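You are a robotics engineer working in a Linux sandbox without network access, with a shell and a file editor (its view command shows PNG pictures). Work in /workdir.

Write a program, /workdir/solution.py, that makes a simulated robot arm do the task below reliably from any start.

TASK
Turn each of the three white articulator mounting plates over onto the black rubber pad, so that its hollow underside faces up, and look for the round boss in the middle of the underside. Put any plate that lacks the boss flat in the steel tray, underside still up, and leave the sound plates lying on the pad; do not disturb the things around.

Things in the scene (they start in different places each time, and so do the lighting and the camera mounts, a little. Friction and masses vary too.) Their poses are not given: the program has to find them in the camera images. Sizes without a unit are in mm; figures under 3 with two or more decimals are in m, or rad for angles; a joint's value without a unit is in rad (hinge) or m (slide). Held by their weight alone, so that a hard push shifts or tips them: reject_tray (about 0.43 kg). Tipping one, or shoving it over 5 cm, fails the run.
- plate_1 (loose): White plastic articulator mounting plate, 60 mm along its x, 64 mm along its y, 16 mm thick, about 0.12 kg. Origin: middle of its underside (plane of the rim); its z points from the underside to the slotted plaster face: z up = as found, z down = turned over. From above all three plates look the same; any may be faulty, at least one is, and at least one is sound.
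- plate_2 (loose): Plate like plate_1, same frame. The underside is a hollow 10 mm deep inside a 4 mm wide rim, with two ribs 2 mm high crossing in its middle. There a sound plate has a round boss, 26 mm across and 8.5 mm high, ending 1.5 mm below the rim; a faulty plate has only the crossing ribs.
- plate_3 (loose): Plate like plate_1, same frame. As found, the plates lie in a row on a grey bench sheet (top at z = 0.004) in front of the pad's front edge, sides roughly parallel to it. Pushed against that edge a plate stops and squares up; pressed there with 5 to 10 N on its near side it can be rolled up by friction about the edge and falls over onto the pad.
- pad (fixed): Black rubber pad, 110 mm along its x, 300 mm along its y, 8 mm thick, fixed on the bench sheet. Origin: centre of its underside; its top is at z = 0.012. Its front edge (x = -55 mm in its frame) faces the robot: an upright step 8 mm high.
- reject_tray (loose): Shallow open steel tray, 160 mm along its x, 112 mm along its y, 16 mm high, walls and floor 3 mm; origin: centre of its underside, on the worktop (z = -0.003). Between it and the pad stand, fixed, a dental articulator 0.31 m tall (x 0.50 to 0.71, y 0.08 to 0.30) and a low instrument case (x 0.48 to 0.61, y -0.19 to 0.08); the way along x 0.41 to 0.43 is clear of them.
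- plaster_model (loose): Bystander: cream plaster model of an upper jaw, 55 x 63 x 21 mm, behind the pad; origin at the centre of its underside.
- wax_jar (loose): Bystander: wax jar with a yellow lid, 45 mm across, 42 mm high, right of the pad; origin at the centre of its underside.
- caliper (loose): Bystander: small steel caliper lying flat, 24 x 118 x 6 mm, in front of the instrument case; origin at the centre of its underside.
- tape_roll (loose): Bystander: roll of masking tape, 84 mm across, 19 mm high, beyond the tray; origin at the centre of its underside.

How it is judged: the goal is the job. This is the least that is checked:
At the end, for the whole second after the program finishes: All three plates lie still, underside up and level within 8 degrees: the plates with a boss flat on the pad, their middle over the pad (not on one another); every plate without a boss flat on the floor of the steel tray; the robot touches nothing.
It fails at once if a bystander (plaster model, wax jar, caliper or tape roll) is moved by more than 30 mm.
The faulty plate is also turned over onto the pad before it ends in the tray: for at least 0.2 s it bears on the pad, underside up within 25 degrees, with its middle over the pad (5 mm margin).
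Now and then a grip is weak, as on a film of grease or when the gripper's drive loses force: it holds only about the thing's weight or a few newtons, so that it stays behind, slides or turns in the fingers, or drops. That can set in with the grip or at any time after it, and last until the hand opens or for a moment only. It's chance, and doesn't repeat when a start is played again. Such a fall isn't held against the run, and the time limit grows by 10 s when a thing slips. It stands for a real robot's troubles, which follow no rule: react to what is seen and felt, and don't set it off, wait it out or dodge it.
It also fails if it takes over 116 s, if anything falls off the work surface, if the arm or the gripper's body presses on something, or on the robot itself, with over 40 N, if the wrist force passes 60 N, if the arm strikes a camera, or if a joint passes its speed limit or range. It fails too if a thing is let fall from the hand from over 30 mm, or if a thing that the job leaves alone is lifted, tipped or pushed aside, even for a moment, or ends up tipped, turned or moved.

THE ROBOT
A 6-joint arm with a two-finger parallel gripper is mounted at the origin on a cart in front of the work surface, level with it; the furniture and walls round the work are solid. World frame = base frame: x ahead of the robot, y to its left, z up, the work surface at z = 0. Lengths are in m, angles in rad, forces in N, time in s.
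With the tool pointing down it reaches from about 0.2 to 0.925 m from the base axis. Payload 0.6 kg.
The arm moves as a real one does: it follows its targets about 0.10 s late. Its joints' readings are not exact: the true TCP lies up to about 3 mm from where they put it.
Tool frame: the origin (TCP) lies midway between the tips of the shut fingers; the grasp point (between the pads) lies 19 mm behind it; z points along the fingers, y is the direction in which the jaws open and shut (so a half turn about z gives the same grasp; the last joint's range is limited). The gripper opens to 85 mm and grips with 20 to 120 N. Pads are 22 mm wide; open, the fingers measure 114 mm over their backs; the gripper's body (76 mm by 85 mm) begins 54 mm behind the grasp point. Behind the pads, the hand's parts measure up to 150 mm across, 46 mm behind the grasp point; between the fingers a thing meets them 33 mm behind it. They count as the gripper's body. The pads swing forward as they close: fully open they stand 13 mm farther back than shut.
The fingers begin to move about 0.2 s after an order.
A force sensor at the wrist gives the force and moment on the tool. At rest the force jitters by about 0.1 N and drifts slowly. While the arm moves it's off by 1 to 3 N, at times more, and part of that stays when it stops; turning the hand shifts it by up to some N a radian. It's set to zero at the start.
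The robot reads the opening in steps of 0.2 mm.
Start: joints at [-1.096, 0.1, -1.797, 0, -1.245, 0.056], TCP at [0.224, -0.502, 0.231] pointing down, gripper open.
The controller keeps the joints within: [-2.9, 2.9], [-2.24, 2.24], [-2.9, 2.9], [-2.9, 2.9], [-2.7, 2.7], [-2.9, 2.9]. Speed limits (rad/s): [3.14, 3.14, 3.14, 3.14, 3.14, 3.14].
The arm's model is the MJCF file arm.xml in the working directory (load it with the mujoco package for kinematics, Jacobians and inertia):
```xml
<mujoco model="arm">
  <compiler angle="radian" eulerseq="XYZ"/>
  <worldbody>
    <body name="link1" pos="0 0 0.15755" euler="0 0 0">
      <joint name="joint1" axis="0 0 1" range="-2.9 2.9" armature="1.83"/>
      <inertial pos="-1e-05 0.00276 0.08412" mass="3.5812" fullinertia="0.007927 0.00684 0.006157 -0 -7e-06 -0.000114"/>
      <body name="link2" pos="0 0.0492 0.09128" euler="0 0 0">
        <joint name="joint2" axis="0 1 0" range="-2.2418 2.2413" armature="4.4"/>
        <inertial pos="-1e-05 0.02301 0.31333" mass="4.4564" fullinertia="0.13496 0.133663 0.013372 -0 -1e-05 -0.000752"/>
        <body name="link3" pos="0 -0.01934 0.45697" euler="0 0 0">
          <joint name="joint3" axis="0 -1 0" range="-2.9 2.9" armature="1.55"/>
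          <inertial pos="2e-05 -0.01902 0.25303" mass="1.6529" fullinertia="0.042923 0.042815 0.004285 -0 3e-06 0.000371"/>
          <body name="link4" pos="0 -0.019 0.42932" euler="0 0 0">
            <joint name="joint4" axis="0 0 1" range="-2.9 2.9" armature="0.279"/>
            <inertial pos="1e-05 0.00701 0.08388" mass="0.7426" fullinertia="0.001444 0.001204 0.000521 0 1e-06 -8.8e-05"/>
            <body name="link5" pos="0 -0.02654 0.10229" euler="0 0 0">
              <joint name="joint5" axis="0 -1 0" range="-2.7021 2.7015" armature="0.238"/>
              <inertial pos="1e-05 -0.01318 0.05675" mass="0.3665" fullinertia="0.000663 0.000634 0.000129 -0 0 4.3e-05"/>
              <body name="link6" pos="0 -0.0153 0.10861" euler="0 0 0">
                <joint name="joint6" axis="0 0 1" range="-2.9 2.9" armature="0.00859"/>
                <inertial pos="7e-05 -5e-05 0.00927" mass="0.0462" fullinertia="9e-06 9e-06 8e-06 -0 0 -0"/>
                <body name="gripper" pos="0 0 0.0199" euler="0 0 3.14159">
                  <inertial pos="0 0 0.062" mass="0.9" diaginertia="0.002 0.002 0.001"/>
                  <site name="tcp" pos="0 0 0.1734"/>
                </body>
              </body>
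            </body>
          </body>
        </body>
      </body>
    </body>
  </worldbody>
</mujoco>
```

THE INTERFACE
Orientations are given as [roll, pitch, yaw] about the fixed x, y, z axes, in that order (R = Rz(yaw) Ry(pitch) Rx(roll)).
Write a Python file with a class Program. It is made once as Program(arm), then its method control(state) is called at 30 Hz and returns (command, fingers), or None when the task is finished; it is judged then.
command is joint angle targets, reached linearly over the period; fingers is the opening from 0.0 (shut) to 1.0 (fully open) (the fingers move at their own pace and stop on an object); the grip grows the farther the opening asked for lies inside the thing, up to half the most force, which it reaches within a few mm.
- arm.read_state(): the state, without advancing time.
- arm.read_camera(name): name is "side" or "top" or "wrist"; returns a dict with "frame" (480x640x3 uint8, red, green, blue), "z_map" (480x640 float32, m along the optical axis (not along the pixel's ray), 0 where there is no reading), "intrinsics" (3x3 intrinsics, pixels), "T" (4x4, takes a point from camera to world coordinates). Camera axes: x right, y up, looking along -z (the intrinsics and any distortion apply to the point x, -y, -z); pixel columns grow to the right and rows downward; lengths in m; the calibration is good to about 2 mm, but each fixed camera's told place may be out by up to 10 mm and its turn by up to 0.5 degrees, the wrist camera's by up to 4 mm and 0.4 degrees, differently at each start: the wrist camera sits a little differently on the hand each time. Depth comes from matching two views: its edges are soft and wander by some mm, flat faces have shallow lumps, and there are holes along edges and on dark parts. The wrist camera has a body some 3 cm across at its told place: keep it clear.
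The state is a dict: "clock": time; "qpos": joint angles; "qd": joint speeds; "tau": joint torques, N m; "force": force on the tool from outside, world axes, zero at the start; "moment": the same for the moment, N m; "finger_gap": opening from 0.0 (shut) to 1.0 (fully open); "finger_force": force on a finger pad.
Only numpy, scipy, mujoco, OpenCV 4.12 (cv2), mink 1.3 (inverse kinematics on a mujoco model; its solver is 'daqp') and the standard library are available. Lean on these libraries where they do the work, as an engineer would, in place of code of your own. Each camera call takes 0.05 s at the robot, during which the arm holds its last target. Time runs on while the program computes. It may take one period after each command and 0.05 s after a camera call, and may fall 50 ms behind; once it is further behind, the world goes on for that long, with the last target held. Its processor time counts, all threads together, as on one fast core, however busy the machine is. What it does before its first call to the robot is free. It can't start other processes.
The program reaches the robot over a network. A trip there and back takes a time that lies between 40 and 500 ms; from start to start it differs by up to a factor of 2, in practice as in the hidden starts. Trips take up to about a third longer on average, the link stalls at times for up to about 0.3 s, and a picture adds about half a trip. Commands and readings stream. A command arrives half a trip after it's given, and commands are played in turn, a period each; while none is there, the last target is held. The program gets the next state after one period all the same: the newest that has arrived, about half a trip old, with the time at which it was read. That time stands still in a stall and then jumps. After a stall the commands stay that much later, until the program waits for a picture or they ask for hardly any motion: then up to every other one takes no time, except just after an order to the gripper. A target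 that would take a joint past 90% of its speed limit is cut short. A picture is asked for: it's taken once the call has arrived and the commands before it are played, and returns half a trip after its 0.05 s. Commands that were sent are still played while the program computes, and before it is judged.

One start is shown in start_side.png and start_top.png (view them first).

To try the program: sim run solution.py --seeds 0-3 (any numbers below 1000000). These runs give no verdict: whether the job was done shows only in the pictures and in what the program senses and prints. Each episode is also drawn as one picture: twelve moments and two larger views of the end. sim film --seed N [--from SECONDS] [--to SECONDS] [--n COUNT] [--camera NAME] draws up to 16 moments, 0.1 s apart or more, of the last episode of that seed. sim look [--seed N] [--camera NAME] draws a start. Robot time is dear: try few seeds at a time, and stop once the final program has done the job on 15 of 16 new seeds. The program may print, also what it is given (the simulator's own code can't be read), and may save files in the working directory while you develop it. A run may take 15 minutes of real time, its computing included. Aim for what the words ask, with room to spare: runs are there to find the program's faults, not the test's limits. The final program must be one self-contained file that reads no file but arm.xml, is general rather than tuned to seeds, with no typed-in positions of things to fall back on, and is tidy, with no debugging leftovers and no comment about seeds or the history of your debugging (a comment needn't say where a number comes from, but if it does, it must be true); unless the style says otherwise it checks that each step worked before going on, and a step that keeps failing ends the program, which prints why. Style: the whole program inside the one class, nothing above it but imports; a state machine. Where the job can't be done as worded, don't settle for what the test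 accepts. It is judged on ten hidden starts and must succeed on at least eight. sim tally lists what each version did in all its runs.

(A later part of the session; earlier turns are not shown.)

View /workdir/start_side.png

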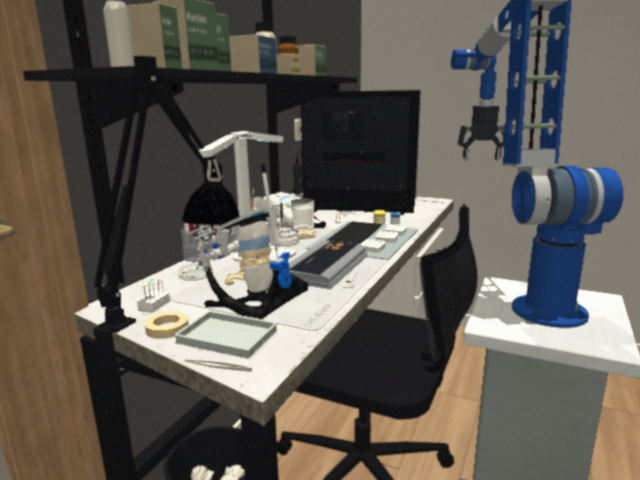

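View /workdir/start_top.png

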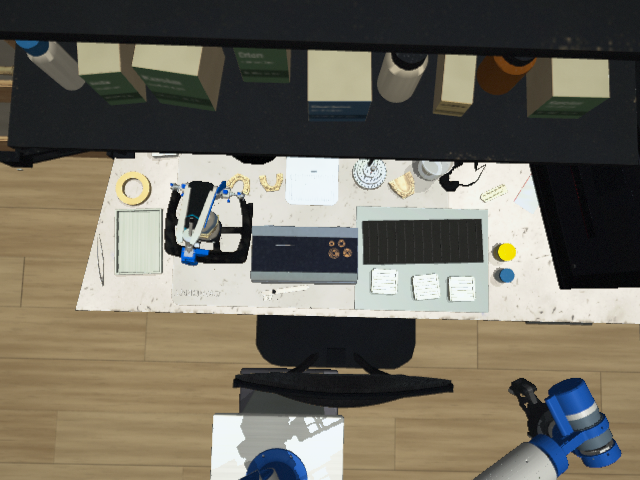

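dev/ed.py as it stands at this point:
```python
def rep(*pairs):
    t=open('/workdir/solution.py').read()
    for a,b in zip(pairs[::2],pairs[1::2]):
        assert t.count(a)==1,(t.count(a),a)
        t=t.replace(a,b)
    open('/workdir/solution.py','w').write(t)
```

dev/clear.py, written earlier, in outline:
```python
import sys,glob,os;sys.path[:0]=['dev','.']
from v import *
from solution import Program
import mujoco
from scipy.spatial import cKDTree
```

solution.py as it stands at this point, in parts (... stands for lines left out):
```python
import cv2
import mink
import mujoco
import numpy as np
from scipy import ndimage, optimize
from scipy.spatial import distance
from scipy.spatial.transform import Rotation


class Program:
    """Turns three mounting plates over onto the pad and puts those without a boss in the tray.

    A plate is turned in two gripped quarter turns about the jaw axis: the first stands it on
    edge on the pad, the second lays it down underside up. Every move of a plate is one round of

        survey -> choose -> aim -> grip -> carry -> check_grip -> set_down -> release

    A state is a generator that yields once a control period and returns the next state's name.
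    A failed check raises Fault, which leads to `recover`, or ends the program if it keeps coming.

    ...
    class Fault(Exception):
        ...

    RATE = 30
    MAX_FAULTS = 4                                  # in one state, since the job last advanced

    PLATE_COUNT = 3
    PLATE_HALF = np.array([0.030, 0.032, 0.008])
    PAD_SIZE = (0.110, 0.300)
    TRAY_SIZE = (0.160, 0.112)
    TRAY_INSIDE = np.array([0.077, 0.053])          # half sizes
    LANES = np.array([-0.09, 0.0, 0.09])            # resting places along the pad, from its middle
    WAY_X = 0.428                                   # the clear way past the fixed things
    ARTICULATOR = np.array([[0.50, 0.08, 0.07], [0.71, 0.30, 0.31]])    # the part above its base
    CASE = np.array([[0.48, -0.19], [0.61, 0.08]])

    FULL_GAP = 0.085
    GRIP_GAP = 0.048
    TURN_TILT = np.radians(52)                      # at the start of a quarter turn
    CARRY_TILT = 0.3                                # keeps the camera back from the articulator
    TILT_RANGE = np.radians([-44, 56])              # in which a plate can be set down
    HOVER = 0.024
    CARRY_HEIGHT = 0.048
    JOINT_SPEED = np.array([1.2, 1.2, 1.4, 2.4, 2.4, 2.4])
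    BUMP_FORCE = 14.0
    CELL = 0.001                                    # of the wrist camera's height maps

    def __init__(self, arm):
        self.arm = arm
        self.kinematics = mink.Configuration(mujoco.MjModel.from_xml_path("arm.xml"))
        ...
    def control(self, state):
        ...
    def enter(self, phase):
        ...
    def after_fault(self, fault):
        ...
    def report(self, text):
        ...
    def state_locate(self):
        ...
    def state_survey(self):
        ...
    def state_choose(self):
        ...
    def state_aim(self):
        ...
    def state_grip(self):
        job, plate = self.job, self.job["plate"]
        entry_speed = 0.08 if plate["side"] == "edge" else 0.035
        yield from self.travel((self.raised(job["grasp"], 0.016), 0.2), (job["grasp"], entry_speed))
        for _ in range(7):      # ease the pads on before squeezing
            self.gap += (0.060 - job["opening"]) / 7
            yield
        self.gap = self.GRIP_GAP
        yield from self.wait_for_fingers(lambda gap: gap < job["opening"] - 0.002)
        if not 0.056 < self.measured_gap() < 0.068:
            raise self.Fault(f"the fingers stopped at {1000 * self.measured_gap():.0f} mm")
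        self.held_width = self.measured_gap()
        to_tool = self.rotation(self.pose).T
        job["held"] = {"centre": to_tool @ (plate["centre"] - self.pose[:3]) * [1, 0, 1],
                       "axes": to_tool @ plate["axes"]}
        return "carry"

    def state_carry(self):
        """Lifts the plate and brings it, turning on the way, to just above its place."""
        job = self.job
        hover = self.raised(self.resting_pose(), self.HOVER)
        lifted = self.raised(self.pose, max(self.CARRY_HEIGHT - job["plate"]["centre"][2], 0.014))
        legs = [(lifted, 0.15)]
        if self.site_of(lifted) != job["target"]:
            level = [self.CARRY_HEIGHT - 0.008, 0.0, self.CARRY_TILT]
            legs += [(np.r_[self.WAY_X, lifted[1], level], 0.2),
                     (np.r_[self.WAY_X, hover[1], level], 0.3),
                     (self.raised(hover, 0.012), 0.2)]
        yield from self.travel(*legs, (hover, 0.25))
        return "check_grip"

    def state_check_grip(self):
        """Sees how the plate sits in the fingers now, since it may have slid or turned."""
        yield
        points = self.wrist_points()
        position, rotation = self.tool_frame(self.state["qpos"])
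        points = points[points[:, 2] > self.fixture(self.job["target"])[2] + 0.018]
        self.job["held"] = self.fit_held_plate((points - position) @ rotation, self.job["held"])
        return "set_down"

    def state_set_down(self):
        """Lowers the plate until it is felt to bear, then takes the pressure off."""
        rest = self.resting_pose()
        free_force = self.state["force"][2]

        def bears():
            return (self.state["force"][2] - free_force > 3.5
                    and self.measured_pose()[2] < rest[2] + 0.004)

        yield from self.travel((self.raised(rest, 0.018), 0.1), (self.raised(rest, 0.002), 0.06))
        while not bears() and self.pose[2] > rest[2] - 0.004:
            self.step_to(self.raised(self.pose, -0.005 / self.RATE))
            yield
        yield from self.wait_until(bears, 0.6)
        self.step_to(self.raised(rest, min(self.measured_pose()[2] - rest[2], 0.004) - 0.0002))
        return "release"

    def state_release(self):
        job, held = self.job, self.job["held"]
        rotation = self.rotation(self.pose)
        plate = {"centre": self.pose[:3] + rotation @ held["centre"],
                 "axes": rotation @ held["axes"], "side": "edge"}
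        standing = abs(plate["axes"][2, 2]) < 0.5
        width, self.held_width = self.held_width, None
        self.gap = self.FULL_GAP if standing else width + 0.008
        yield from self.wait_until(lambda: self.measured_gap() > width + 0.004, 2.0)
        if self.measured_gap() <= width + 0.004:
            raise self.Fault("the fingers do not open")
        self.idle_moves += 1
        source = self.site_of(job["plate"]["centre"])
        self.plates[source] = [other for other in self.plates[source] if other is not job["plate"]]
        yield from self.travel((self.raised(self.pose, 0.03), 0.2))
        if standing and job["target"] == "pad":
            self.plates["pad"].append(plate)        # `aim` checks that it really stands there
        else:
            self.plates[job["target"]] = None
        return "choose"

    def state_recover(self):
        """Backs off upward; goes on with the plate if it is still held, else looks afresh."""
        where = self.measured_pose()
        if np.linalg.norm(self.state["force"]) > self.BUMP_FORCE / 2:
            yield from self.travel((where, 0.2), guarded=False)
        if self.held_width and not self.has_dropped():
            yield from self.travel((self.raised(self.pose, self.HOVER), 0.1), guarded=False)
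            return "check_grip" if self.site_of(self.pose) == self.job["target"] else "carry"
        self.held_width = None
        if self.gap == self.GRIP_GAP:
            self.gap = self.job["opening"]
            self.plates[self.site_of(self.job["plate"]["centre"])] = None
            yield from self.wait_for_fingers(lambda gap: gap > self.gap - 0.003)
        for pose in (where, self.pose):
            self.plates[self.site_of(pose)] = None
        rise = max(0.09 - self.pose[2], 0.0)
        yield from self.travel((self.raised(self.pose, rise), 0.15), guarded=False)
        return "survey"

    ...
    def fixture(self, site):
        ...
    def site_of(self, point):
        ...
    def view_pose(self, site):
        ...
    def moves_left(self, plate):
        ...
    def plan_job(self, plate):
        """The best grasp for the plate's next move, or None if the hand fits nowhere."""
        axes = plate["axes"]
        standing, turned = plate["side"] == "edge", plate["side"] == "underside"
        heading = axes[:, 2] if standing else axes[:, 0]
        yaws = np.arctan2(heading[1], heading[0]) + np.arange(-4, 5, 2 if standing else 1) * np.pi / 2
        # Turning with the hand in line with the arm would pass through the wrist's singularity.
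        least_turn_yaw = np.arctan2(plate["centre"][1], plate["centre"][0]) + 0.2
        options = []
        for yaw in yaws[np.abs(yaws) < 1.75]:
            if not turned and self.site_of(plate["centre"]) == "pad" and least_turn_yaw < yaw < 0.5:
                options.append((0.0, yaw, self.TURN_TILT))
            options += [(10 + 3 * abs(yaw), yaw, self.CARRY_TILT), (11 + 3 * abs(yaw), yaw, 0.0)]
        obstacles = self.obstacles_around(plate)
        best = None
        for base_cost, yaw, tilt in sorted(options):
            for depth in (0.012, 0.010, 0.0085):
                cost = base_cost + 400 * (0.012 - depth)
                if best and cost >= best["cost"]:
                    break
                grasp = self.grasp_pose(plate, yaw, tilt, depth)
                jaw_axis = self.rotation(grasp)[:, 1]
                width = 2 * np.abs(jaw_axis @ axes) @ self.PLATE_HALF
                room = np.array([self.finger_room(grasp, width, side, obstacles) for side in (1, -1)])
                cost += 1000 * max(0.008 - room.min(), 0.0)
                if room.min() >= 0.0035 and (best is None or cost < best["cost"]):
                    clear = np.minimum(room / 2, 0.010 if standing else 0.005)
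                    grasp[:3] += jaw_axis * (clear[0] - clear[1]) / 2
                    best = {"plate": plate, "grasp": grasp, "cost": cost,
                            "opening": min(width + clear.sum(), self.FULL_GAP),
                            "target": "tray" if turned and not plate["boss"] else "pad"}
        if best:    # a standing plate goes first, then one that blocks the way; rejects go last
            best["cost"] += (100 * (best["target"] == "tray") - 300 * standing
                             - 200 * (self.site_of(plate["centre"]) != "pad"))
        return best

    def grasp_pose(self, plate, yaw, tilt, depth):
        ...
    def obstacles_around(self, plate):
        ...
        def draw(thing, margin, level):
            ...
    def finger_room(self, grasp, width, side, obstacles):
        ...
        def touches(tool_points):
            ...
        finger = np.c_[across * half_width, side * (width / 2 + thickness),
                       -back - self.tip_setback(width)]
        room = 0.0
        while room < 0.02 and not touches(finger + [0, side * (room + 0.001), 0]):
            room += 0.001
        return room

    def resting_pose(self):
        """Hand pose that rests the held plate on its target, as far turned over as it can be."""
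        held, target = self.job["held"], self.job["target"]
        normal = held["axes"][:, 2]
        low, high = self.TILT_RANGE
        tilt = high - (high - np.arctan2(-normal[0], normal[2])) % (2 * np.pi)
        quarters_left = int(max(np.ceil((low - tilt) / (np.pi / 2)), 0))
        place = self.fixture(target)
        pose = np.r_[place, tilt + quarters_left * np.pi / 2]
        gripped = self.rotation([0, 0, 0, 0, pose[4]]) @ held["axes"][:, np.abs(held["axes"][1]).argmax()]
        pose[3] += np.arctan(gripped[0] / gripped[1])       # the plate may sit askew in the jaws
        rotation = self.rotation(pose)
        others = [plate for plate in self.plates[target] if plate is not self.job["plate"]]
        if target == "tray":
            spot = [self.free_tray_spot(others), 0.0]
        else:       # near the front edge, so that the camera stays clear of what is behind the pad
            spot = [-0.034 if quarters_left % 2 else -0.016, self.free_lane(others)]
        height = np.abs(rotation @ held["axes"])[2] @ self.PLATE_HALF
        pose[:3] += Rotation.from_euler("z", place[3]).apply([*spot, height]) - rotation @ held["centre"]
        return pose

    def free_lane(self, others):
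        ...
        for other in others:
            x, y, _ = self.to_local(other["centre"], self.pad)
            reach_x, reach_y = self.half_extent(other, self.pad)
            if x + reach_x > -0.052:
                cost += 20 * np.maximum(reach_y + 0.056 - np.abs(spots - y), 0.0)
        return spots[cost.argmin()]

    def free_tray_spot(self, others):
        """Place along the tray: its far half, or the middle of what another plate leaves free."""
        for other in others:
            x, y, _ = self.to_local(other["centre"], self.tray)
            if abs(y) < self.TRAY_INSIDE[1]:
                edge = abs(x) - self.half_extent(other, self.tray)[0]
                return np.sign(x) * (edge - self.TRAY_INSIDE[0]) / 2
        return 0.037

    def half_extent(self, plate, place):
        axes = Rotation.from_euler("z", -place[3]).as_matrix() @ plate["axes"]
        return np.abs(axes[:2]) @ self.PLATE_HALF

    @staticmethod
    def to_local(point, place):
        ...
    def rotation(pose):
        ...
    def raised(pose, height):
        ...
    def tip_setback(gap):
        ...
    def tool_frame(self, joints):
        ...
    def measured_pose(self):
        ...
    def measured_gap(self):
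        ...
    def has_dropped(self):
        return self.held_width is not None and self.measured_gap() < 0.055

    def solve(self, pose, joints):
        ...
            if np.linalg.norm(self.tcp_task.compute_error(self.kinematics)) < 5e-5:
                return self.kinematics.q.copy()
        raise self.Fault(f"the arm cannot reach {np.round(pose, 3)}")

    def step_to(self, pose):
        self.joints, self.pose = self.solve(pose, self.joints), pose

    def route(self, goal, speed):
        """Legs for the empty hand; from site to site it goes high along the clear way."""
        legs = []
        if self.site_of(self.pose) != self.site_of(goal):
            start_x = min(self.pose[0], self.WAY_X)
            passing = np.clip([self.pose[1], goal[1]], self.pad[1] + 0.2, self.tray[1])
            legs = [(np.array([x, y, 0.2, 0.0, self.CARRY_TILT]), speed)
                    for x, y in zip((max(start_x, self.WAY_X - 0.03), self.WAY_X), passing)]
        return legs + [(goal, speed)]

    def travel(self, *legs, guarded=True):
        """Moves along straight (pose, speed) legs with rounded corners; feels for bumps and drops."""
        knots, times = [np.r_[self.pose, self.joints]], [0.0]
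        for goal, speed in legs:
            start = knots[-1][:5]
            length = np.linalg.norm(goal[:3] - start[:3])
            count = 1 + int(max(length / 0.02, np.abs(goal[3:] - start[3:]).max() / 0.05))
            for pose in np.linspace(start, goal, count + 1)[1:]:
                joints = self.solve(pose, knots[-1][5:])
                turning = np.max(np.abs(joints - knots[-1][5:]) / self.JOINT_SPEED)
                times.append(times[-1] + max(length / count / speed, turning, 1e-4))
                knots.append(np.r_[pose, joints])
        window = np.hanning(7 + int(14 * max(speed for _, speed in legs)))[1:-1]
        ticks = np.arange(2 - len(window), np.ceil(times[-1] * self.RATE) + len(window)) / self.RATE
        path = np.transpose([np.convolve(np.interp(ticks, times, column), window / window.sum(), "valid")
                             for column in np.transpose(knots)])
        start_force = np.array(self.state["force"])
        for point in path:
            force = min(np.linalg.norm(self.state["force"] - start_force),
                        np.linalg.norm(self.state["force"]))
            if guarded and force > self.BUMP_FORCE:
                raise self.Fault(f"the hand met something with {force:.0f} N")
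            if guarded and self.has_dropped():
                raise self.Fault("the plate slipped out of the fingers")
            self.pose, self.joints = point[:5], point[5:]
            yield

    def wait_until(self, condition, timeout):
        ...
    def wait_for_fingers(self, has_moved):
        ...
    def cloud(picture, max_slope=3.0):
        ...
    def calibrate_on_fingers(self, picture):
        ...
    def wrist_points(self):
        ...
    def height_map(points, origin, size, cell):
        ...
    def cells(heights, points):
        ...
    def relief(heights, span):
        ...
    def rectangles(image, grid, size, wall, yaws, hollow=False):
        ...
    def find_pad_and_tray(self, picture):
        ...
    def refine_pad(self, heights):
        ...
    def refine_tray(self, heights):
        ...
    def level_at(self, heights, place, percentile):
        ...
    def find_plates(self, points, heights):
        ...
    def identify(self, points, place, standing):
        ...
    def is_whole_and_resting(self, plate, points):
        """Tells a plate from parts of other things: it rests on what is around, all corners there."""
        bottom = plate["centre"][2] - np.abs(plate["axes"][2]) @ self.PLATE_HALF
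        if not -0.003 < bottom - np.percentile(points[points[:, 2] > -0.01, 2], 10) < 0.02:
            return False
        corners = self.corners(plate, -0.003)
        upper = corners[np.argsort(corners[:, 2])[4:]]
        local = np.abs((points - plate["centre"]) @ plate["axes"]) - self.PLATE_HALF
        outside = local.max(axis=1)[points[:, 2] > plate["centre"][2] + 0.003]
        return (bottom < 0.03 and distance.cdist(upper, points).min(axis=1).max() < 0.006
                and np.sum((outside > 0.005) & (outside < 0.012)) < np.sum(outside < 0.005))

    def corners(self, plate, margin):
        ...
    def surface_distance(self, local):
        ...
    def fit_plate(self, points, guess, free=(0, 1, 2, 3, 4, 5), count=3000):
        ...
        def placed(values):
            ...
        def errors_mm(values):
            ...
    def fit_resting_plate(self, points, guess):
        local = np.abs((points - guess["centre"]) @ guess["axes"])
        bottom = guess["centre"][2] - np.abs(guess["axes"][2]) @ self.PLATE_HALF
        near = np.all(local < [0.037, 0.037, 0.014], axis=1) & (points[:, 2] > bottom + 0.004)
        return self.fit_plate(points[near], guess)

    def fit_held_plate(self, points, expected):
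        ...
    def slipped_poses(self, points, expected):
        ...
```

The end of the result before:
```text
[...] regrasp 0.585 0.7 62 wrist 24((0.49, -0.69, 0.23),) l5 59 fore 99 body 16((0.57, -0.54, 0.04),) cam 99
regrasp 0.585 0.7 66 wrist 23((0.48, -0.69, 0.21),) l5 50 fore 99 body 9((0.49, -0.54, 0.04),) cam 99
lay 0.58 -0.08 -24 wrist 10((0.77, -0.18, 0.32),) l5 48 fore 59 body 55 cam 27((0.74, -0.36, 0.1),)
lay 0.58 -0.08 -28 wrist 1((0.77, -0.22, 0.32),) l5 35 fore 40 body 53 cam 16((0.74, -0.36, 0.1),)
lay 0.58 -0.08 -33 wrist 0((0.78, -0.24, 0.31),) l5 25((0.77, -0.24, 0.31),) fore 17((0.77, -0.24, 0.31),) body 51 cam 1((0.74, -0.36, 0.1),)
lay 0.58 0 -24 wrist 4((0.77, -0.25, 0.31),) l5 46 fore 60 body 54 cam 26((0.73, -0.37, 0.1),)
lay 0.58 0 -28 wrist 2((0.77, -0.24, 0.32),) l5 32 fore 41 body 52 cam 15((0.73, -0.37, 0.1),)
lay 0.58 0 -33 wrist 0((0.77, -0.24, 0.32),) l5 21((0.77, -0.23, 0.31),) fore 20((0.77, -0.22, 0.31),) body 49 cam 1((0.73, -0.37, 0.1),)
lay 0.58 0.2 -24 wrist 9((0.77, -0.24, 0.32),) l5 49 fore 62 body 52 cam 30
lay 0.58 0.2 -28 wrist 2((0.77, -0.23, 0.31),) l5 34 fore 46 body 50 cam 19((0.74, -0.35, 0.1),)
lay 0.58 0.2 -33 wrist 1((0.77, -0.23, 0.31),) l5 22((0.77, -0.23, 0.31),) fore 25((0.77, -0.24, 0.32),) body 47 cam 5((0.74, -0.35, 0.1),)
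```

```bash
cd /workdir; PYTHONPATH=dev python - <<'E'
from ed import rep
t=open('solution.py').read()
def sec(a,b): return t[t.index(a):t.index(b)]
rep(sec('    def state_carry','    def state_set_down'),'''    def state_carry(self):
        """Lifts the plate and brings it, turning on the way, to just above its place."""
        job = self.job
        hover = self.raised(self.resting_pose(), self.HOVER)
        lifted = self.raised(self.pose, max(self.CARRY_HEIGHT - self.bottom(self.held_plate()), 0.0))
        legs = [(lifted, 0.15)]
        if self.site_of(lifted) != job["target"]:
            level = [max(lifted[2], self.CARRY_HEIGHT + 0.004), 0.0, self.CARRY_TILT]
            legs += [(np.r_[self.WAY_X, lifted[1], level], 0.2),
                     (np.r_[self.WAY_X, hover[1], level], 0.3),
                     (self.raised(hover, 0.01), 0.2)]
        yield from self.travel(*legs, (hover, 0.25))
        return "check_grip"

    def state_check_grip(self):
        """Sees how the plate sits in the fingers now, and how far down its place is."""
        yield
        job, place = self.job, self.fixture(self.job["target"])
        points = self.wrist_points()
        position, rotation = self.tool_frame(self.state["qpos"])
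        local = self.to_local(points, place)
        job["held"] = self.fit_held_plate((points[local[:, 2] > 0.018] - position) @ rotation, job["held"])
        half = self.TRAY_INSIDE if job["target"] == "tray" else np.divide(self.PAD_SIZE, 2)
        on_face = np.all(np.abs(local) < [*(half - 0.008), 0.008], axis=1)
        if on_face.sum() < 200:
            raise self.Fault(f"the {job['target']} is not seen below the hand")
        job["rest"] = self.raised(self.resting_pose(), np.median(local[on_face, 2]))
        tilt, quarters_left = self.resting_tilt()
        if job["target"] == "tray" and (quarters_left or tilt < -0.25):
            job["target"] = "pad"       # there is room there to put it down and grip it anew
            raise self.Fault("the plate has turned too far in the fingers to go into the tray")
        if np.linalg.norm(job["rest"][:2] - self.pose[:2]) > 0.025 or abs(job["rest"][3] - self.pose[3]) > 0.5:
            raise self.Fault("the plate has turned in the fingers and needs another place")
        return "set_down"

''',
'''        rest = self.resting_pose()
''','''        rest = self.job["rest"]
''',
sec('        job, held = self.job, self.job["held"]','        standing = abs(plate["axes"][2, 2])'),'''        job, plate = self.job, self.held_plate()
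''',
'''        self.plates[source] = [other''','''        self.maps[source] = self.obstacles_around(job["plate"])
        self.plates[source] = [other''',
'''self.plates["pad"].append(plate)        #''','''self.plates["pad"].append(dict(plate, side="edge"))     #''',
'''            yield from self.travel((self.raised(self.pose, self.HOVER), 0.1), guarded=False)
            return "check_grip" if self.site_of(self.pose) == self.job["target"] else "carry"
''','''            yield from self.travel((self.raised(self.pose, 0.015), 0.1), guarded=False)
            return "carry"
''',
sec('    def resting_pose','    def free_tray_spot'),'''    def held_plate(self):
        rotation, held = self.rotation(self.pose), self.job["held"]
        return {"centre": self.pose[:3] + rotation @ held["centre"], "axes": rotation @ held["axes"]}

    def resting_tilt(self):
        """The tilt that turns the held plate over farthest, and the quarter turns then left to do."""
        normal = self.job["held"]["axes"][:, 2]
        low, high = self.TILT_RANGE
        turned_over = high - (high - np.arctan2(-normal[0], normal[2])) % (2 * np.pi)
        quarters_left = int(max(np.ceil((low - turned_over) / (np.pi / 2)), 0))
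        return turned_over + quarters_left * np.pi / 2, quarters_left

    def resting_pose(self):
        """Hand pose in which the held plate rests on its next place.

        The wrist must not lean toward the lamp and the clutter behind the pad. So a plate is stood
        up in front of the pad, and laid down on it with the wrist leaning along the pad.
        """
        held, target = self.job["held"], self.job["target"]
        tilt, quarters_left = self.resting_tilt()
        place = self.fixture(target)
        pose = np.r_[place, tilt]
        others = [plate for plate in self.plates[target] if plate is not self.job["plate"]]
        if target == "tray":
            spot = [self.free_tray_spot(others), 0.0, 0.0]
        elif quarters_left % 2:
            spot = [self.STAND_X, self.free_lane(self.STAND_X, others), -self.PAD_THICKNESS]
        else:
            spot = [self.LAY_X, self.free_lane(self.LAY_X, others), 0.0]
            pose[3] += np.pi / 2 * (tilt < -0.15)
        gripped = self.rotation([0, 0, 0, 0, tilt]) @ held["axes"][:, np.abs(held["axes"][1]).argmax()]
        pose[3] += np.arctan(gripped[0] / gripped[1])       # the plate may sit askew in the jaws
        rotation = self.rotation(pose)
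        spot[2] += np.abs(rotation @ held["axes"])[2] @ self.PLATE_HALF
        pose[:3] += Rotation.from_euler("z", place[3]).apply(spot) - rotation @ held["centre"]
        return pose

    def free_lane(self, row_x, others):
        """Place in a row along the pad: clear of other plates, on a lane, near where the plate was."""
        spots = np.arange(-0.11, 0.1001, 0.002)
        came_from = self.to_local(self.job["plate"]["centre"], self.pad)[1]
        cost = np.abs(spots[:, None] - self.LANES).min(axis=1) + 0.1 * np.abs(spots - came_from)
        for other in others:
            x, y, _ = self.to_local(other["centre"], self.pad)
            reach_x, reach_y = self.half_extent(other, self.pad)
            if abs(x - row_x) < reach_x + 0.038:
                cost += 20 * np.maximum(reach_y + 0.056 - np.abs(spots - y), 0.0)
        return spots[cost.argmin()]

''','return 0.037','return 0.036',
'''    def half_extent(''','''    def bottom(self, plate):
        return plate["centre"][2] - np.abs(plate["axes"][2]) @ self.PLATE_HALF

    def half_extent(''',
'''        bottom = plate["centre"][2] - np.abs(plate["axes"][2]) @ self.PLATE_HALF
''','''        bottom = self.bottom(plate)
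''','''        bottom = guess["centre"][2] - np.abs(guess["axes"][2]) @ self.PLATE_HALF
''','','> bottom + 0.004','> self.bottom(guess) + 0.004',
'''    TRAY_SIZE =''','''    PAD_THICKNESS = 0.008
    TRAY_SIZE =''',
'''    LANES = np.array([-0.09, 0.0, 0.09])            # resting places along the pad, from its middle
''','''    LANES = np.array([-0.09, 0.0, 0.09])            # places along the pad, from its middle
    STAND_X, LAY_X = -0.11, -0.008                  # rows for standing and lying, from its middle
''','''    HOVER = 0.024
    CARRY_HEIGHT = 0.048
''','''    HOVER = 0.027                                   # of a plate over its place
    CARRY_HEIGHT = 0.034                            # of a carried plate's lowest point
''','edge on the pad, the second lays it down underside up. Every move of a plate is one round of','edge before the pad, the second lays it on the pad. Every move of a plate is one round of',
'0.056 < self.measured_gap()','0.055 < self.measured_gap()','self.measured_gap() < 0.055','self.measured_gap() < 0.053',
'np.radians(52)','np.radians(51)','[-44, 56]','[-45, 53]','(0.060 - job["opening"])','(job["width"] - 0.003 - job["opening"])',
'"grasp": grasp, "cost": cost,','"grasp": grasp, "cost": cost, "width": width,')
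E
python - <<'E'
import sys;sys.path[:0]=['dev','.']
from clear import *
s=Program(None);q0=np.array([-1.096,.1,-1.797,0,-1.245,.056]);s.state=dict(force=np.zeros(3),qpos=q0)
r=np.radians
for px,py,pw in((.605,-.338,-.07),(.58,-.355,.07)):
 for l in (.09,0,-.09):
  y=py+l;print(px,y);s.joints=q0;s.pose=s.measured_pose();s.pad=np.array([px,py,.012,pw]);s.tray=np.array([.53,.355,0,0]);V=s.view_pose('pad')
  for n,g in (('tray',s.view_pose('tray')),('view',V),('pick',[px-.11,y,.012,pw,r(51)]),('stand',[px-.115,y,.055,pw,r(-40)]),('re',[px-.1,y,.03,pw,r(51)]),('lay',[px-.008,y-.008,.016,pw+1.57,r(-40)]),('view',V),('rej',[.58,.355,.003,0,.3])):
    R=[clear(s.joints) for _ in s.travel(*s.route(np.array(g),.5))]
    if l>0 or n not in('tray','rej'):print('  ',n,len(R),fmt({k:min(r[k] for r in R) for k in parts}),np.degrees(s.joints).round())
E
```

```text
0.605 -0.24800000000000003
   tray 69 wrist 99 l5 99 fore 99 body 99 cam 99 [  50.    1. -115.  -16.  -54.   58.]
   view 57 wrist 99 l5 99 fore 99 body 99 cam 94 [-33.   9. -99.   5. -64. -35.]
   pick 39 wrist 69 l5 72 fore 99 body 36 cam 94 [ -46.   16. -135.  112.  -34. -145.]
   stand 50 wrist 46 l5 72 fore 78 body 36 cam 96 [-19.  41. -85.  -9. -93. -12.]
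   re 49 wrist 46 l5 80 fore 78 body 38 cam 96 [ -44.   14. -134.  109.  -32. -140.]
   lay 47 wrist 90 l5 92 fore 99 body 12((0.6, -0.18, 0.03),) cam 23((0.61, -0.11, 0.03),) [  -4.   33. -107.  -53.  -54.  -53.]
   view 28 wrist 15((0.65, -0.2, 0.47),) l5 54 fore 48 body 12((0.6, -0.18, 0.03),) cam 23((0.61, -0.11, 0.03),) [-33.   9. -99.   5. -64. -35.]
   rej 72 wrist 99 l5 99 fore 99 body 32 cam 94 [  39.   28. -106.  -19.  -34.   54.]
0.605 -0.338
   view 57 wrist 99 l5 99 fore 99 body 99 cam 94 [-33.   9. -99.   5. -64. -35.]
   pick 36 wrist 51 l5 51 fore 99 body 80 cam 94 [ -53.   21. -127.   99.  -37. -138.]
   stand 46 wrist 36 l5 51 fore 99 body 80 cam 73 [-25.  45. -79. -13. -94. -17.]
   re 45 wrist 36 l5 71 fore 99 body 89 cam 73 [ -52.   19. -126.   97.  -36. -133.]
   lay 45 wrist 70 l5 71 fore 99 body 71 cam 21((0.6, -0.18, 0.03),) [ -13.   34. -105.  -56.  -50.  -58.]
   view 28 wrist 9((0.65, -0.22, 0.47),) l5 54 fore 47 body 71 cam 21((0.6, -0.18, 0.03),) [-33.   9. -99.   5. -64. -35.]
0.605 -0.42800000000000005
   view 57 wrist 99 l5 99 fore 99 body 99 cam 94 [-33.   9. -99.   5. -64. -35.]
   pick 34 wrist 51 l5 43 fore 99 body 59 cam 94 [ -59.   27. -117.   89.  -39. -131.]
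   stand 43 wrist 52 l5 43 fore 99 body 58 cam 91 [-31.  50. -71. -17. -96. -23.]
   re 42 wrist 71 l5 62 fore 99 body 62 cam 91 [ -58.   25. -116.   87.  -39. -127.]
   lay 43 wrist 71 l5 62 fore 99 body 38 cam 88 [ -21.   37. -101.  -58.  -46.  -63.]
   view 30 wrist 6((0.65, -0.26, 0.47),) l5 54 fore 45 body 67 cam 88 [-33.   9. -99.   5. -64. -35.]
0.58 -0.265
   tray 70 wrist 99 l5 99 fore 99 body 99 cam 99 [  50.    1. -115.  -16.  -54.   58.]
   view 58 wrist 99 l5 99 fore 99 body 99 cam 99 [ -35.    8. -100.    6.  -65.  -38.]
   pick 36 wrist 56 l5 48 fore 99 body 64 cam 99 [ -52.   18. -133.   95.  -41. -140.]
   stand 45 wrist 56 l5 48 fore 99 body 56 cam 88 [-18.  38. -90. -14. -89. -17.]
   re 44 wrist 74 l5 67 fore 99 body 56 cam 88 [ -51.   15. -132.   93.  -40. -136.]
   lay 45 wrist 74 l5 67 fore 99 body 19((0.57, -0.18, 0.03),) cam 18((0.56, -0.13, 0.04),) [  -7.   28. -115.  -60.  -47.  -54.]
   view 29 wrist 35 l5 76 fore 74 body 19((0.57, -0.18, 0.03),) cam 18((0.56, -0.13, 0.04),) [ -35.    8. -100.    6.  -65.  -38.]
   rej 73 wrist 99 l5 99 fore 99 body 32 cam 99 [  39.   28. -106.  -19.  -34.   54.]
0.58 -0.355
   view 58 wrist 99 l5 99 fore 99 body 99 cam 99 [ -35.    8. -100.    6.  -65.  -38.]
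   pick 34 wrist 40 l5 24((0.25, -0.38, 0.13),) fore 99 body 53 cam 99 [ -59.   23. -123.   86.  -44. -135.]
   stand 42 wrist 40 l5 24((0.25, -0.38, 0.13),) fore 99 body 53 cam 98 [-25.  42. -84. -18. -90. -23.]
   re 41 wrist 57 l5 43 fore 99 body 61 cam 98 [ -57.   21. -123.   84.  -43. -131.]
   lay 44 wrist 57 l5 43 fore 99 body 61 cam 29((0.56, -0.18, 0.04),) [ -16.   30. -112.  -64.  -42.  -59.]
   view 30 wrist 30 l5 76 fore 72 body 88 cam 29((0.56, -0.18, 0.04),) [ -35.    8. -100.    6.  -65.  -38.]
0.58 -0.44499999999999995
   view 58 wrist 99 l5 99 fore 99 body 99 cam 99 [ -35.    8. -100.    6.  -65.  -38.]
   pick 32 wrist 74 l5 58 fore 99 body 60 cam 99 [ -63.   29. -113.   78.  -47. -129.]
   stand 39 wrist 74 l5 58 fore 99 body 54 cam 99 [-31.  47. -76. -22. -91. -29.]
   re 38 wrist 89 l5 71 fore 99 body 56 cam 99 [ -62.   28. -112.   77.  -47. -126.]
   lay 43 wrist 89 l5 71 fore 99 body 30 cam 99 [ -24.   33. -108.  -66.  -38.  -65.]
   view 31 wrist 27((0.65, -0.27, 0.47),) l5 77 fore 70 body 99 cam 99 [ -35.    8. -100.    6.  -65.  -38.]
```

```bash
cd /workdir; PYTHONPATH=dev python - <<'E'
from ed import rep
t=open('solution.py').read()
def sec(a,b): return t[t.index(a):t.index(b)]
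rep(sec('    def route','    def travel'),'''    def route(self, goal, speed):
        """Legs for the empty hand; from site to site it goes high along the clear way."""
        vias = []
        leaving = self.site_of(self.pose) != self.site_of(goal)
        if self.pose[2] < 0.1 and (leaving or goal[2] > 0.15):      # out from under the shelf first
            vias.append([min(self.pose[0], self.WAY_X + 0.08), self.pose[1], 0.11, 0.0, 0.15])
        if leaving:
            vias += [[self.WAY_X, y, 0.2, 0.0, self.CARRY_TILT]
                     for y in np.clip([self.pose[1], goal[1]], self.pad[1] + 0.2, self.tray[1])]
        return [(np.array(pose), speed) for pose in vias + [goal]]

''','[-0.09, 0.0, 0.09])     ','[-0.096, -0.006, 0.084])','np.arange(-0.11, 0.1001, 0.002)','np.arange(-0.11, 0.0901, 0.002)','[-45, 53]','[-43, 53]')
E
rm dev/logs/4448381*; cat solution.py dev/tail.py > dev/t.py; sim run dev/t.py --seeds 10-11 | tee dev/out; python dev/clear.py $(grep -o '[0-9]*.pkl' dev/out | cut -d. -f1)
```

```text
seed 10: ran (85.26 s, 1.96 s of it while the program computed)
  peaks (forces smoothed over 0.04 s; joint_speed as a share of its limit): {'wrist_N': 10.29, 'joint_speed': 0.76}
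  printed:
    0.0 locate F0 [ 0.6   -0.344  0.    -0.05 ] [0.5   0.368 0.    0.1  ] [0.0006 0.0028 0.0011]
    3.3 survey F4 (array([ 0.6  , -0.344,  0.   , -0.05 ]), array([ 0.5   ,  0.36  , -0.0014,  0.06  ]))
    3.5 choose F2 
    5.9 survey F5 (array([ 0.6   , -0.348 ,  0.0109, -0.035 ]), array([ 0.5   ,  0.36  , -0.0014,  0.06  ]))
          face None [ 0.49   -0.4368  0.0105] yaw -5.7 nz 1.000 m 1.00 0.12
          face None [ 0.4901 -0.3376  0.0105] yaw 5.6 nz 1.000 m 1.00 0.13
          face None [ 0.4955 -0.2538  0.0105] yaw 6.5 nz 1.000 m 1.00 0.10
    6.2 choose F2 [ 0.5033 -0.4381  0.0112 -0.0993  0.8901] 0.074 0.0
    7.6 aim F4 [-0.9056  0.155   0.0799] 1.0
    9.2 grip F3 0.06203905152224824 65.10565280914307
    10.6 carry F4 
    11.1 check_grip F3 [2.6909 0.     2.0509] 1.1 1.0
    13.2 set_down F4 dz -3.4
    14.0 release F6 
    14.0 choose F2 [ 0.4886 -0.4402  0.019  -0.035   0.8901] 0.0844 -300.0
    15.7 aim F3 [0.9478 0.1881 2.5977] 0.9943333333333333
    17.1 grip F8 0.06180316159250585 65.26415593922138
    18.5 carry F5 
    18.9 check_grip F4 [1.7784 0.     0.8169] 0.1 0.9925
    20.5 set_down F4 dz -1.6
    21.3 release F9 
    21.3 choose F3 
    22.9 survey F5 (array([ 0.6   , -0.348 ,  0.0109, -0.035 ]), array([ 0.5   ,  0.36  , -0.0014,  0.06  ]))
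          underside True [ 0.5896 -0.4428  0.0188] yaw -90.3 nz -1.000 m 0.99 0.17
          face None [ 0.4899 -0.3379  0.0105] yaw 5.2 nz 1.000 m 1.00 0.13
          face None [ 0.4956 -0.2538  0.0105] yaw 6.5 nz 1.000 m 1.00 0.12
    23.1 choose F1 [ 0.4961 -0.2583  0.0038 -1.4573  0.3   ] 0.0701 14.37
    24.7 aim F4 [-0.0369 -0.4663 -0.1342] 1.0
    26.4 grip F12 0.05826481264637002 63.11764419078827
    27.7 carry F6 
    28.2 check_grip F2 [-0.4163  0.      0.1673] 0.0 1.0
    29.7 set_down F3 dz -0.7
    30.6 release F9 
    30.7 choose F2 
    32.0 survey F4 (array([ 0.6   , -0.348 ,  0.0109, -0.035 ]), array([ 0.5   ,  0.36  , -0.0014,  0.06  ]))
          face None [ 0.5949 -0.2632  0.0187] yaw 88.4 nz 1.000 m 1.00 0.11
          underside True [ 0.59   -0.4431  0.0188] yaw -91.1 nz -1.000 m 0.99 0.18
          face None [ 0.4898 -0.3375  0.0105] yaw 4.5 nz 1.000 m 1.00 0.12
    32.2 choose F2 [ 0.6083 -0.2636  0.0194 -0.0284  0.8901] 0.07 0.0
    33.8 aim F5 [-0.1787 -0.0982 -0.3098] 1.0
    35.4 grip F5 0.058028922716627636 63.45662981271744
    [ 36.0 s] 'carry' failed: the plate slipped out of the fingers
    36.0 carry F3 
    37.2 recover F4 
    38.6 survey F4 (array([ 0.6   , -0.348 ,  0.0109, -0.035 ]), array([ 0.5   ,  0.36  , -0.0014,  0.06  ]))
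          underside True [ 0.5907 -0.4426  0.0188] yaw -92.2 nz -1.000 m 0.99 0.17
          face None [ 0.5948 -0.2633  0.0188] yaw 89.4 nz 1.000 m 1.00 0.11
          face None [ 0.4898 -0.3385  0.0105] yaw 5.2 nz 1.000 m 1.00 0.13
    38.8 choose F2 [ 0.6082 -0.2634  0.0194 -0.0106  0.8901] 0.07 0.0
    40.3 aim F4 [-0.01   -0.5734 -0.3408] 1.0
    41.9 grip F5 0.058028922716627636 63.177090883255005
    43.5 carry F4 
    43.9 check_grip F1 [1.761  0.     0.6187] 0.8 1.0
    45.7 set_down F4 dz -1.8
    46.5 release F8 
    46.6 choose F1 [ 0.4886 -0.4402  0.0225 -0.035   0.8901] 0.0803 -300.0
    48.2 aim F3 [0.488  0.0574 1.0942] 1.0
    49.6 grip F6 0.058028922716627636 65.29628030955791
    51.0 carry F5 
    51.6 check_grip F3 [1.2846 0.     0.2401] -0.1 1.0
    53.0 set_down F4 dz -0.7
    53.8 release F11 
    53.8 choose F3 
    55.3 survey F5 (array([ 0.6   , -0.348 ,  0.0109, -0.035 ]), array([ 0.5   ,  0.36  , -0.0014,  0.06  ]))
          underside True [ 0.59   -0.4431  0.0188] yaw -89.8 nz -1.000 m 0.99 0.18
          face None [ 0.4899 -0.3383  0.0105] yaw 5.1 nz 1.000 m 1.00 0.13
          underside False [ 0.5924 -0.3541  0.0188] yaw -1.4 nz -1.000 m 1.00 0.17
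    55.5 choose F2 [ 0.5033 -0.3371  0.0111  0.0896  0.8901] 0.074 0.0
    57.0 aim F4 [ 0.0721 -0.0142 -0.0353] 1.0
    58.6 grip F4 0.06203905152224824 64.90156263113022
    60.1 carry F4 
    60.4 check_grip F1 [1.5835 0.     0.9128] 1.3 1.0
    62.8 set_down F2 dz 1.1
    63.6 release F2 
    63.6 choose F2 [ 0.4917 -0.3502  0.0235 -0.035   0.8901] 0.0844 -300.0
    65.3 aim F3 [ 1.7618 -0.2624 -2.1031] 1.0
    66.7 grip F3 0.06180316159250585 65.25730032473803
    68.2 carry F6 
    68.6 check_grip F2 [0.9454 0.     1.3075] 0.8 0.9925
    70.1 set_down F4 dz -1.3
    70.8 release F11 
    70.8 choose F3 
    72.5 survey F5 (array([ 0.6   , -0.348 ,  0.0109, -0.035 ]), array([ 0.5   ,  0.36  , -0.0014,  0.06  ]))
          underside True [ 0.5957 -0.2615  0.0188] yaw -91.2 nz -1.000 m 1.00 0.17
          underside True [ 0.5903 -0.4426  0.0188] yaw -90.2 nz -1.000 m 0.99 0.17
          underside False [ 0.5931 -0.3543  0.0188] yaw -0.2 nz -1.000 m 0.99 0.17
    72.8 choose F2 [ 0.5976 -0.3544  0.0122 -0.0037  0.3   ] 0.074 110.01
    73.9 aim F3 [-0.8446  0.1909 -0.0934] 1.0
    75.5 grip F12 0.06203905152224824 64.13006164133549
    79.8 carry F6 
    80.2 check_grip F2 [ 0.0981  0.     -0.4849] 0.1 1.0
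    81.4 set_down F3 dz 1.0
    82.2 release F9 
    82.2 choose F2 
    83.4 survey F4 (array([ 0.6   , -0.348 ,  0.0109, -0.035 ]), array([ 0.5   ,  0.36  , -0.0014,  0.06  ]))
          underside False [0.5362 0.3633 0.0066] yaw 5.1 nz -1.000 m 1.00 0.16
    [ 83.8 s] done: 2 sound on the pad, 1 without a boss in the tray
    83.8 choose F2 
    log /workdir/dev/logs/4576194.pkl
seed 11: ran (75.08 s, 1.78 s of it while the program computed)
  peaks (forces smoothed over 0.04 s; joint_speed as a share of its limit): {'wrist_N': 11.27, 'joint_speed': 0.76}
  printed:
    0.0 locate F0 [ 0.568 -0.348  0.    -0.05 ] [ 0.544  0.352  0.    -0.05 ] [ 0.0017 -0.0006  0.0016]
    3.1 survey F4 (array([ 0.568, -0.348,  0.   , -0.05 ]), array([ 0.56  ,  0.35  , -0.0023, -0.03  ]))
    3.3 choose F1 
    5.6 survey F4 (array([ 0.58  , -0.35  ,  0.0099, -0.05  ]), array([ 0.56  ,  0.35  , -0.0023, -0.03  ]))
          face None [ 0.4696 -0.242   0.0086] yaw -2.8 nz 1.000 m 0.99 0.12
          face None [ 0.4692 -0.4404  0.0104] yaw -11.6 nz 1.000 m 0.99 0.14
          face None [ 0.4816 -0.3426  0.0096] yaw 3.5 nz 1.000 m 1.00 0.13
    5.9 choose F1 [ 0.483  -0.2426  0.0093 -0.0485  0.8901] 0.0741 0.0
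    7.3 aim F3 [0.0094 1.8949 1.2276] 1.0
    8.9 grip F3 0.06203905152224824 65.13261079788208
    10.6 carry F5 
    10.9 check_grip F3 [1.7111 0.     0.8627] 0.9 1.0
    12.5 set_down F5 dz -1.5
    13.3 release F6 
    13.3 choose F4 [ 0.4766 -0.2537  0.0201 -0.05    0.8901] 0.0828 -300.0
    15.1 aim F5 [1.2156 0.0672 0.8916] 1.0
    16.6 grip F4 0.06180316159250585 65.57854536920786
    18.1 carry F4 
    18.4 check_grip F3 [1.186  0.     0.9212] 0.4 0.9966666666666667
    20.0 set_down F6 dz -0.5
    20.8 release F13 
    20.8 choose F4 
    22.3 survey F6 (array([ 0.58  , -0.35  ,  0.0099, -0.05  ]), array([ 0.56  ,  0.35  , -0.0023, -0.03  ]))
          face None [ 0.4817 -0.3414  0.0095] yaw 2.8 nz 1.000 m 1.00 0.11
          face None [ 0.4696 -0.4408  0.0103] yaw -10.4 nz 1.000 m 1.00 0.11
          underside True [ 0.5778 -0.2662  0.0171] yaw -93.7 nz -1.000 m 0.99 0.18
    22.6 choose F1 [ 0.4951 -0.3407  0.0102  0.0492  0.8901] 0.0742 0.0
    23.9 aim F4 [0.0705 1.754  0.5469] 1.0
    25.6 grip F6 0.06203905152224824 65.23850440979004
    [ 26.1 s] 'carry' failed: the plate slipped out of the fingers
    26.1 carry F3 
    27.3 recover F2 
    28.7 survey F5 (array([ 0.58  , -0.35  ,  0.0099, -0.05  ]), array([ 0.56  ,  0.35  , -0.0023, -0.03  ]))
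          face None [ 0.4817 -0.3416  0.0095] yaw 3.0 nz 1.000 m 1.00 0.12
          face None [ 0.4691 -0.4404  0.0104] yaw -10.4 nz 1.000 m 1.00 0.13
          underside True [ 0.5767 -0.2661  0.0171] yaw -92.7 nz -1.000 m 1.00 0.16
    28.9 choose F1 [ 0.4951 -0.3409  0.0102  0.0524  0.8901] 0.0741 0.0
    30.3 aim F3 [0.0264 1.341  0.5629] 1.0
    31.9 grip F3 0.06203905152224824 65.20354360342026
    33.4 carry F4 
    33.7 check_grip F5 [2.017  0.     1.1893] 0.5 1.0
    35.5 set_down F5 dz -1.4
    36.4 release F9 
    36.4 choose F3 [ 0.4718 -0.3481  0.0198 -0.05    0.8901] 0.0831 -300.0
    38.2 aim F5 [ 1.2633 -0.0115  1.3351] 0.9996666666666667
    39.6 grip F2 0.06180316159250585 66.25747159123421
    41.1 carry F5 
    41.5 check_grip F5 [-3.1644  0.      2.5382] -8.9 1.0
    44.0 set_down F6 dz -3.6
    44.7 release F4 
    44.7 choose F4 
    46.2 survey F5 (array([ 0.58  , -0.35  ,  0.0099, -0.05  ]), array([ 0.56  ,  0.35  , -0.0023, -0.03  ]))
          underside True [ 0.5766 -0.2662  0.0171] yaw -92.7 nz -1.000 m 1.00 0.15
          face None [ 0.4695 -0.4407  0.0103] yaw -10.0 nz 1.000 m 0.99 0.13
          underside False [ 0.5726 -0.3576  0.0179] yaw -92.4 nz -1.000 m 0.99 0.20
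    46.4 choose F1 [ 0.4828 -0.4431  0.011  -0.175   0.8901] 0.0741 0.0
    47.8 aim F3 [-0.1571  2.213  -0.1347] 1.0
    49.4 grip F6 0.06203905152224824 64.97357815504074
    50.9 carry F3 
    51.2 check_grip F3 [2.0977 0.     1.421 ] 0.8 1.0
    53.0 set_down F5 dz -2.1
    53.8 release F7 
    53.8 choose F3 [ 0.4672 -0.4405  0.0196 -0.05    0.8901] 0.0849 -300.0
    55.6 aim F5 [1.4041 0.3199 1.8046] 0.9996666666666667
    57.0 grip F5 0.06180316159250585 66.37517977505922
    58.5 carry F7 
    58.8 check_grip F5 [1.4615 0.     0.574 ] 0.3 0.9933333333333333
    60.4 set_down F6 dz -0.7
    61.2 release F11 
    61.3 choose F5 
    62.7 survey F6 (array([ 0.58  , -0.35  ,  0.0099, -0.05  ]), array([ 0.56  ,  0.35  , -0.0023, -0.03  ]))
          underside True [ 0.568  -0.4475  0.0187] yaw -93.7 nz -1.000 m 0.99 0.17
          underside True [ 0.5768 -0.266   0.0171] yaw -93.4 nz -1.000 m 0.99 0.16
          underside False [ 0.5723 -0.3572  0.0179] yaw -92.8 nz -1.000 m 0.99 0.18
    63.0 choose F1 [ 0.5768 -0.3574  0.0113 -0.0491  0.3   ] 0.0701 110.15
    64.2 aim F3 [-0.0298  0.752   0.3547] 1.0
    65.8 grip F21 0.05826481264637002 62.83862516283989
    70.3 carry F8 
    70.6 check_grip F2 [ 0.2637  0.     -2.3105] 0.1 1.0
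    71.4 set_down F8 dz 3.1
    72.2 release F7 
    72.2 choose F1 
    73.4 survey F4 (array([ 0.58  , -0.35  ,  0.0099, -0.05  ]), array([ 0.56  ,  0.35  , -0.0023, -0.03  ]))
          underside False [0.5971 0.3481 0.0058] yaw -90.7 nz -1.000 m 1.00 0.15
    [ 73.6 s] done: 2 sound on the pad, 1 without a boss in the tray
    73.6 choose F1 
    log /workdir/dev/logs/4434410.pkl
seed 10 drawn, picture: /workdir/pics/film_11_10.png
seed 11 drawn, picture: /workdir/pics/film_11_11.png
2 run
4576194 wrist 40 l5 47 fore 81 body 13((0.55, -0.18, 0.04), 35) cam 22((0.59, -0.13, 0.03), 71)
4434410 wrist 41 l5 33 fore 99 body 19((0.53, -0.18, 0.04), 13) cam 21((0.58, -0.13, 0.04), 21)
```

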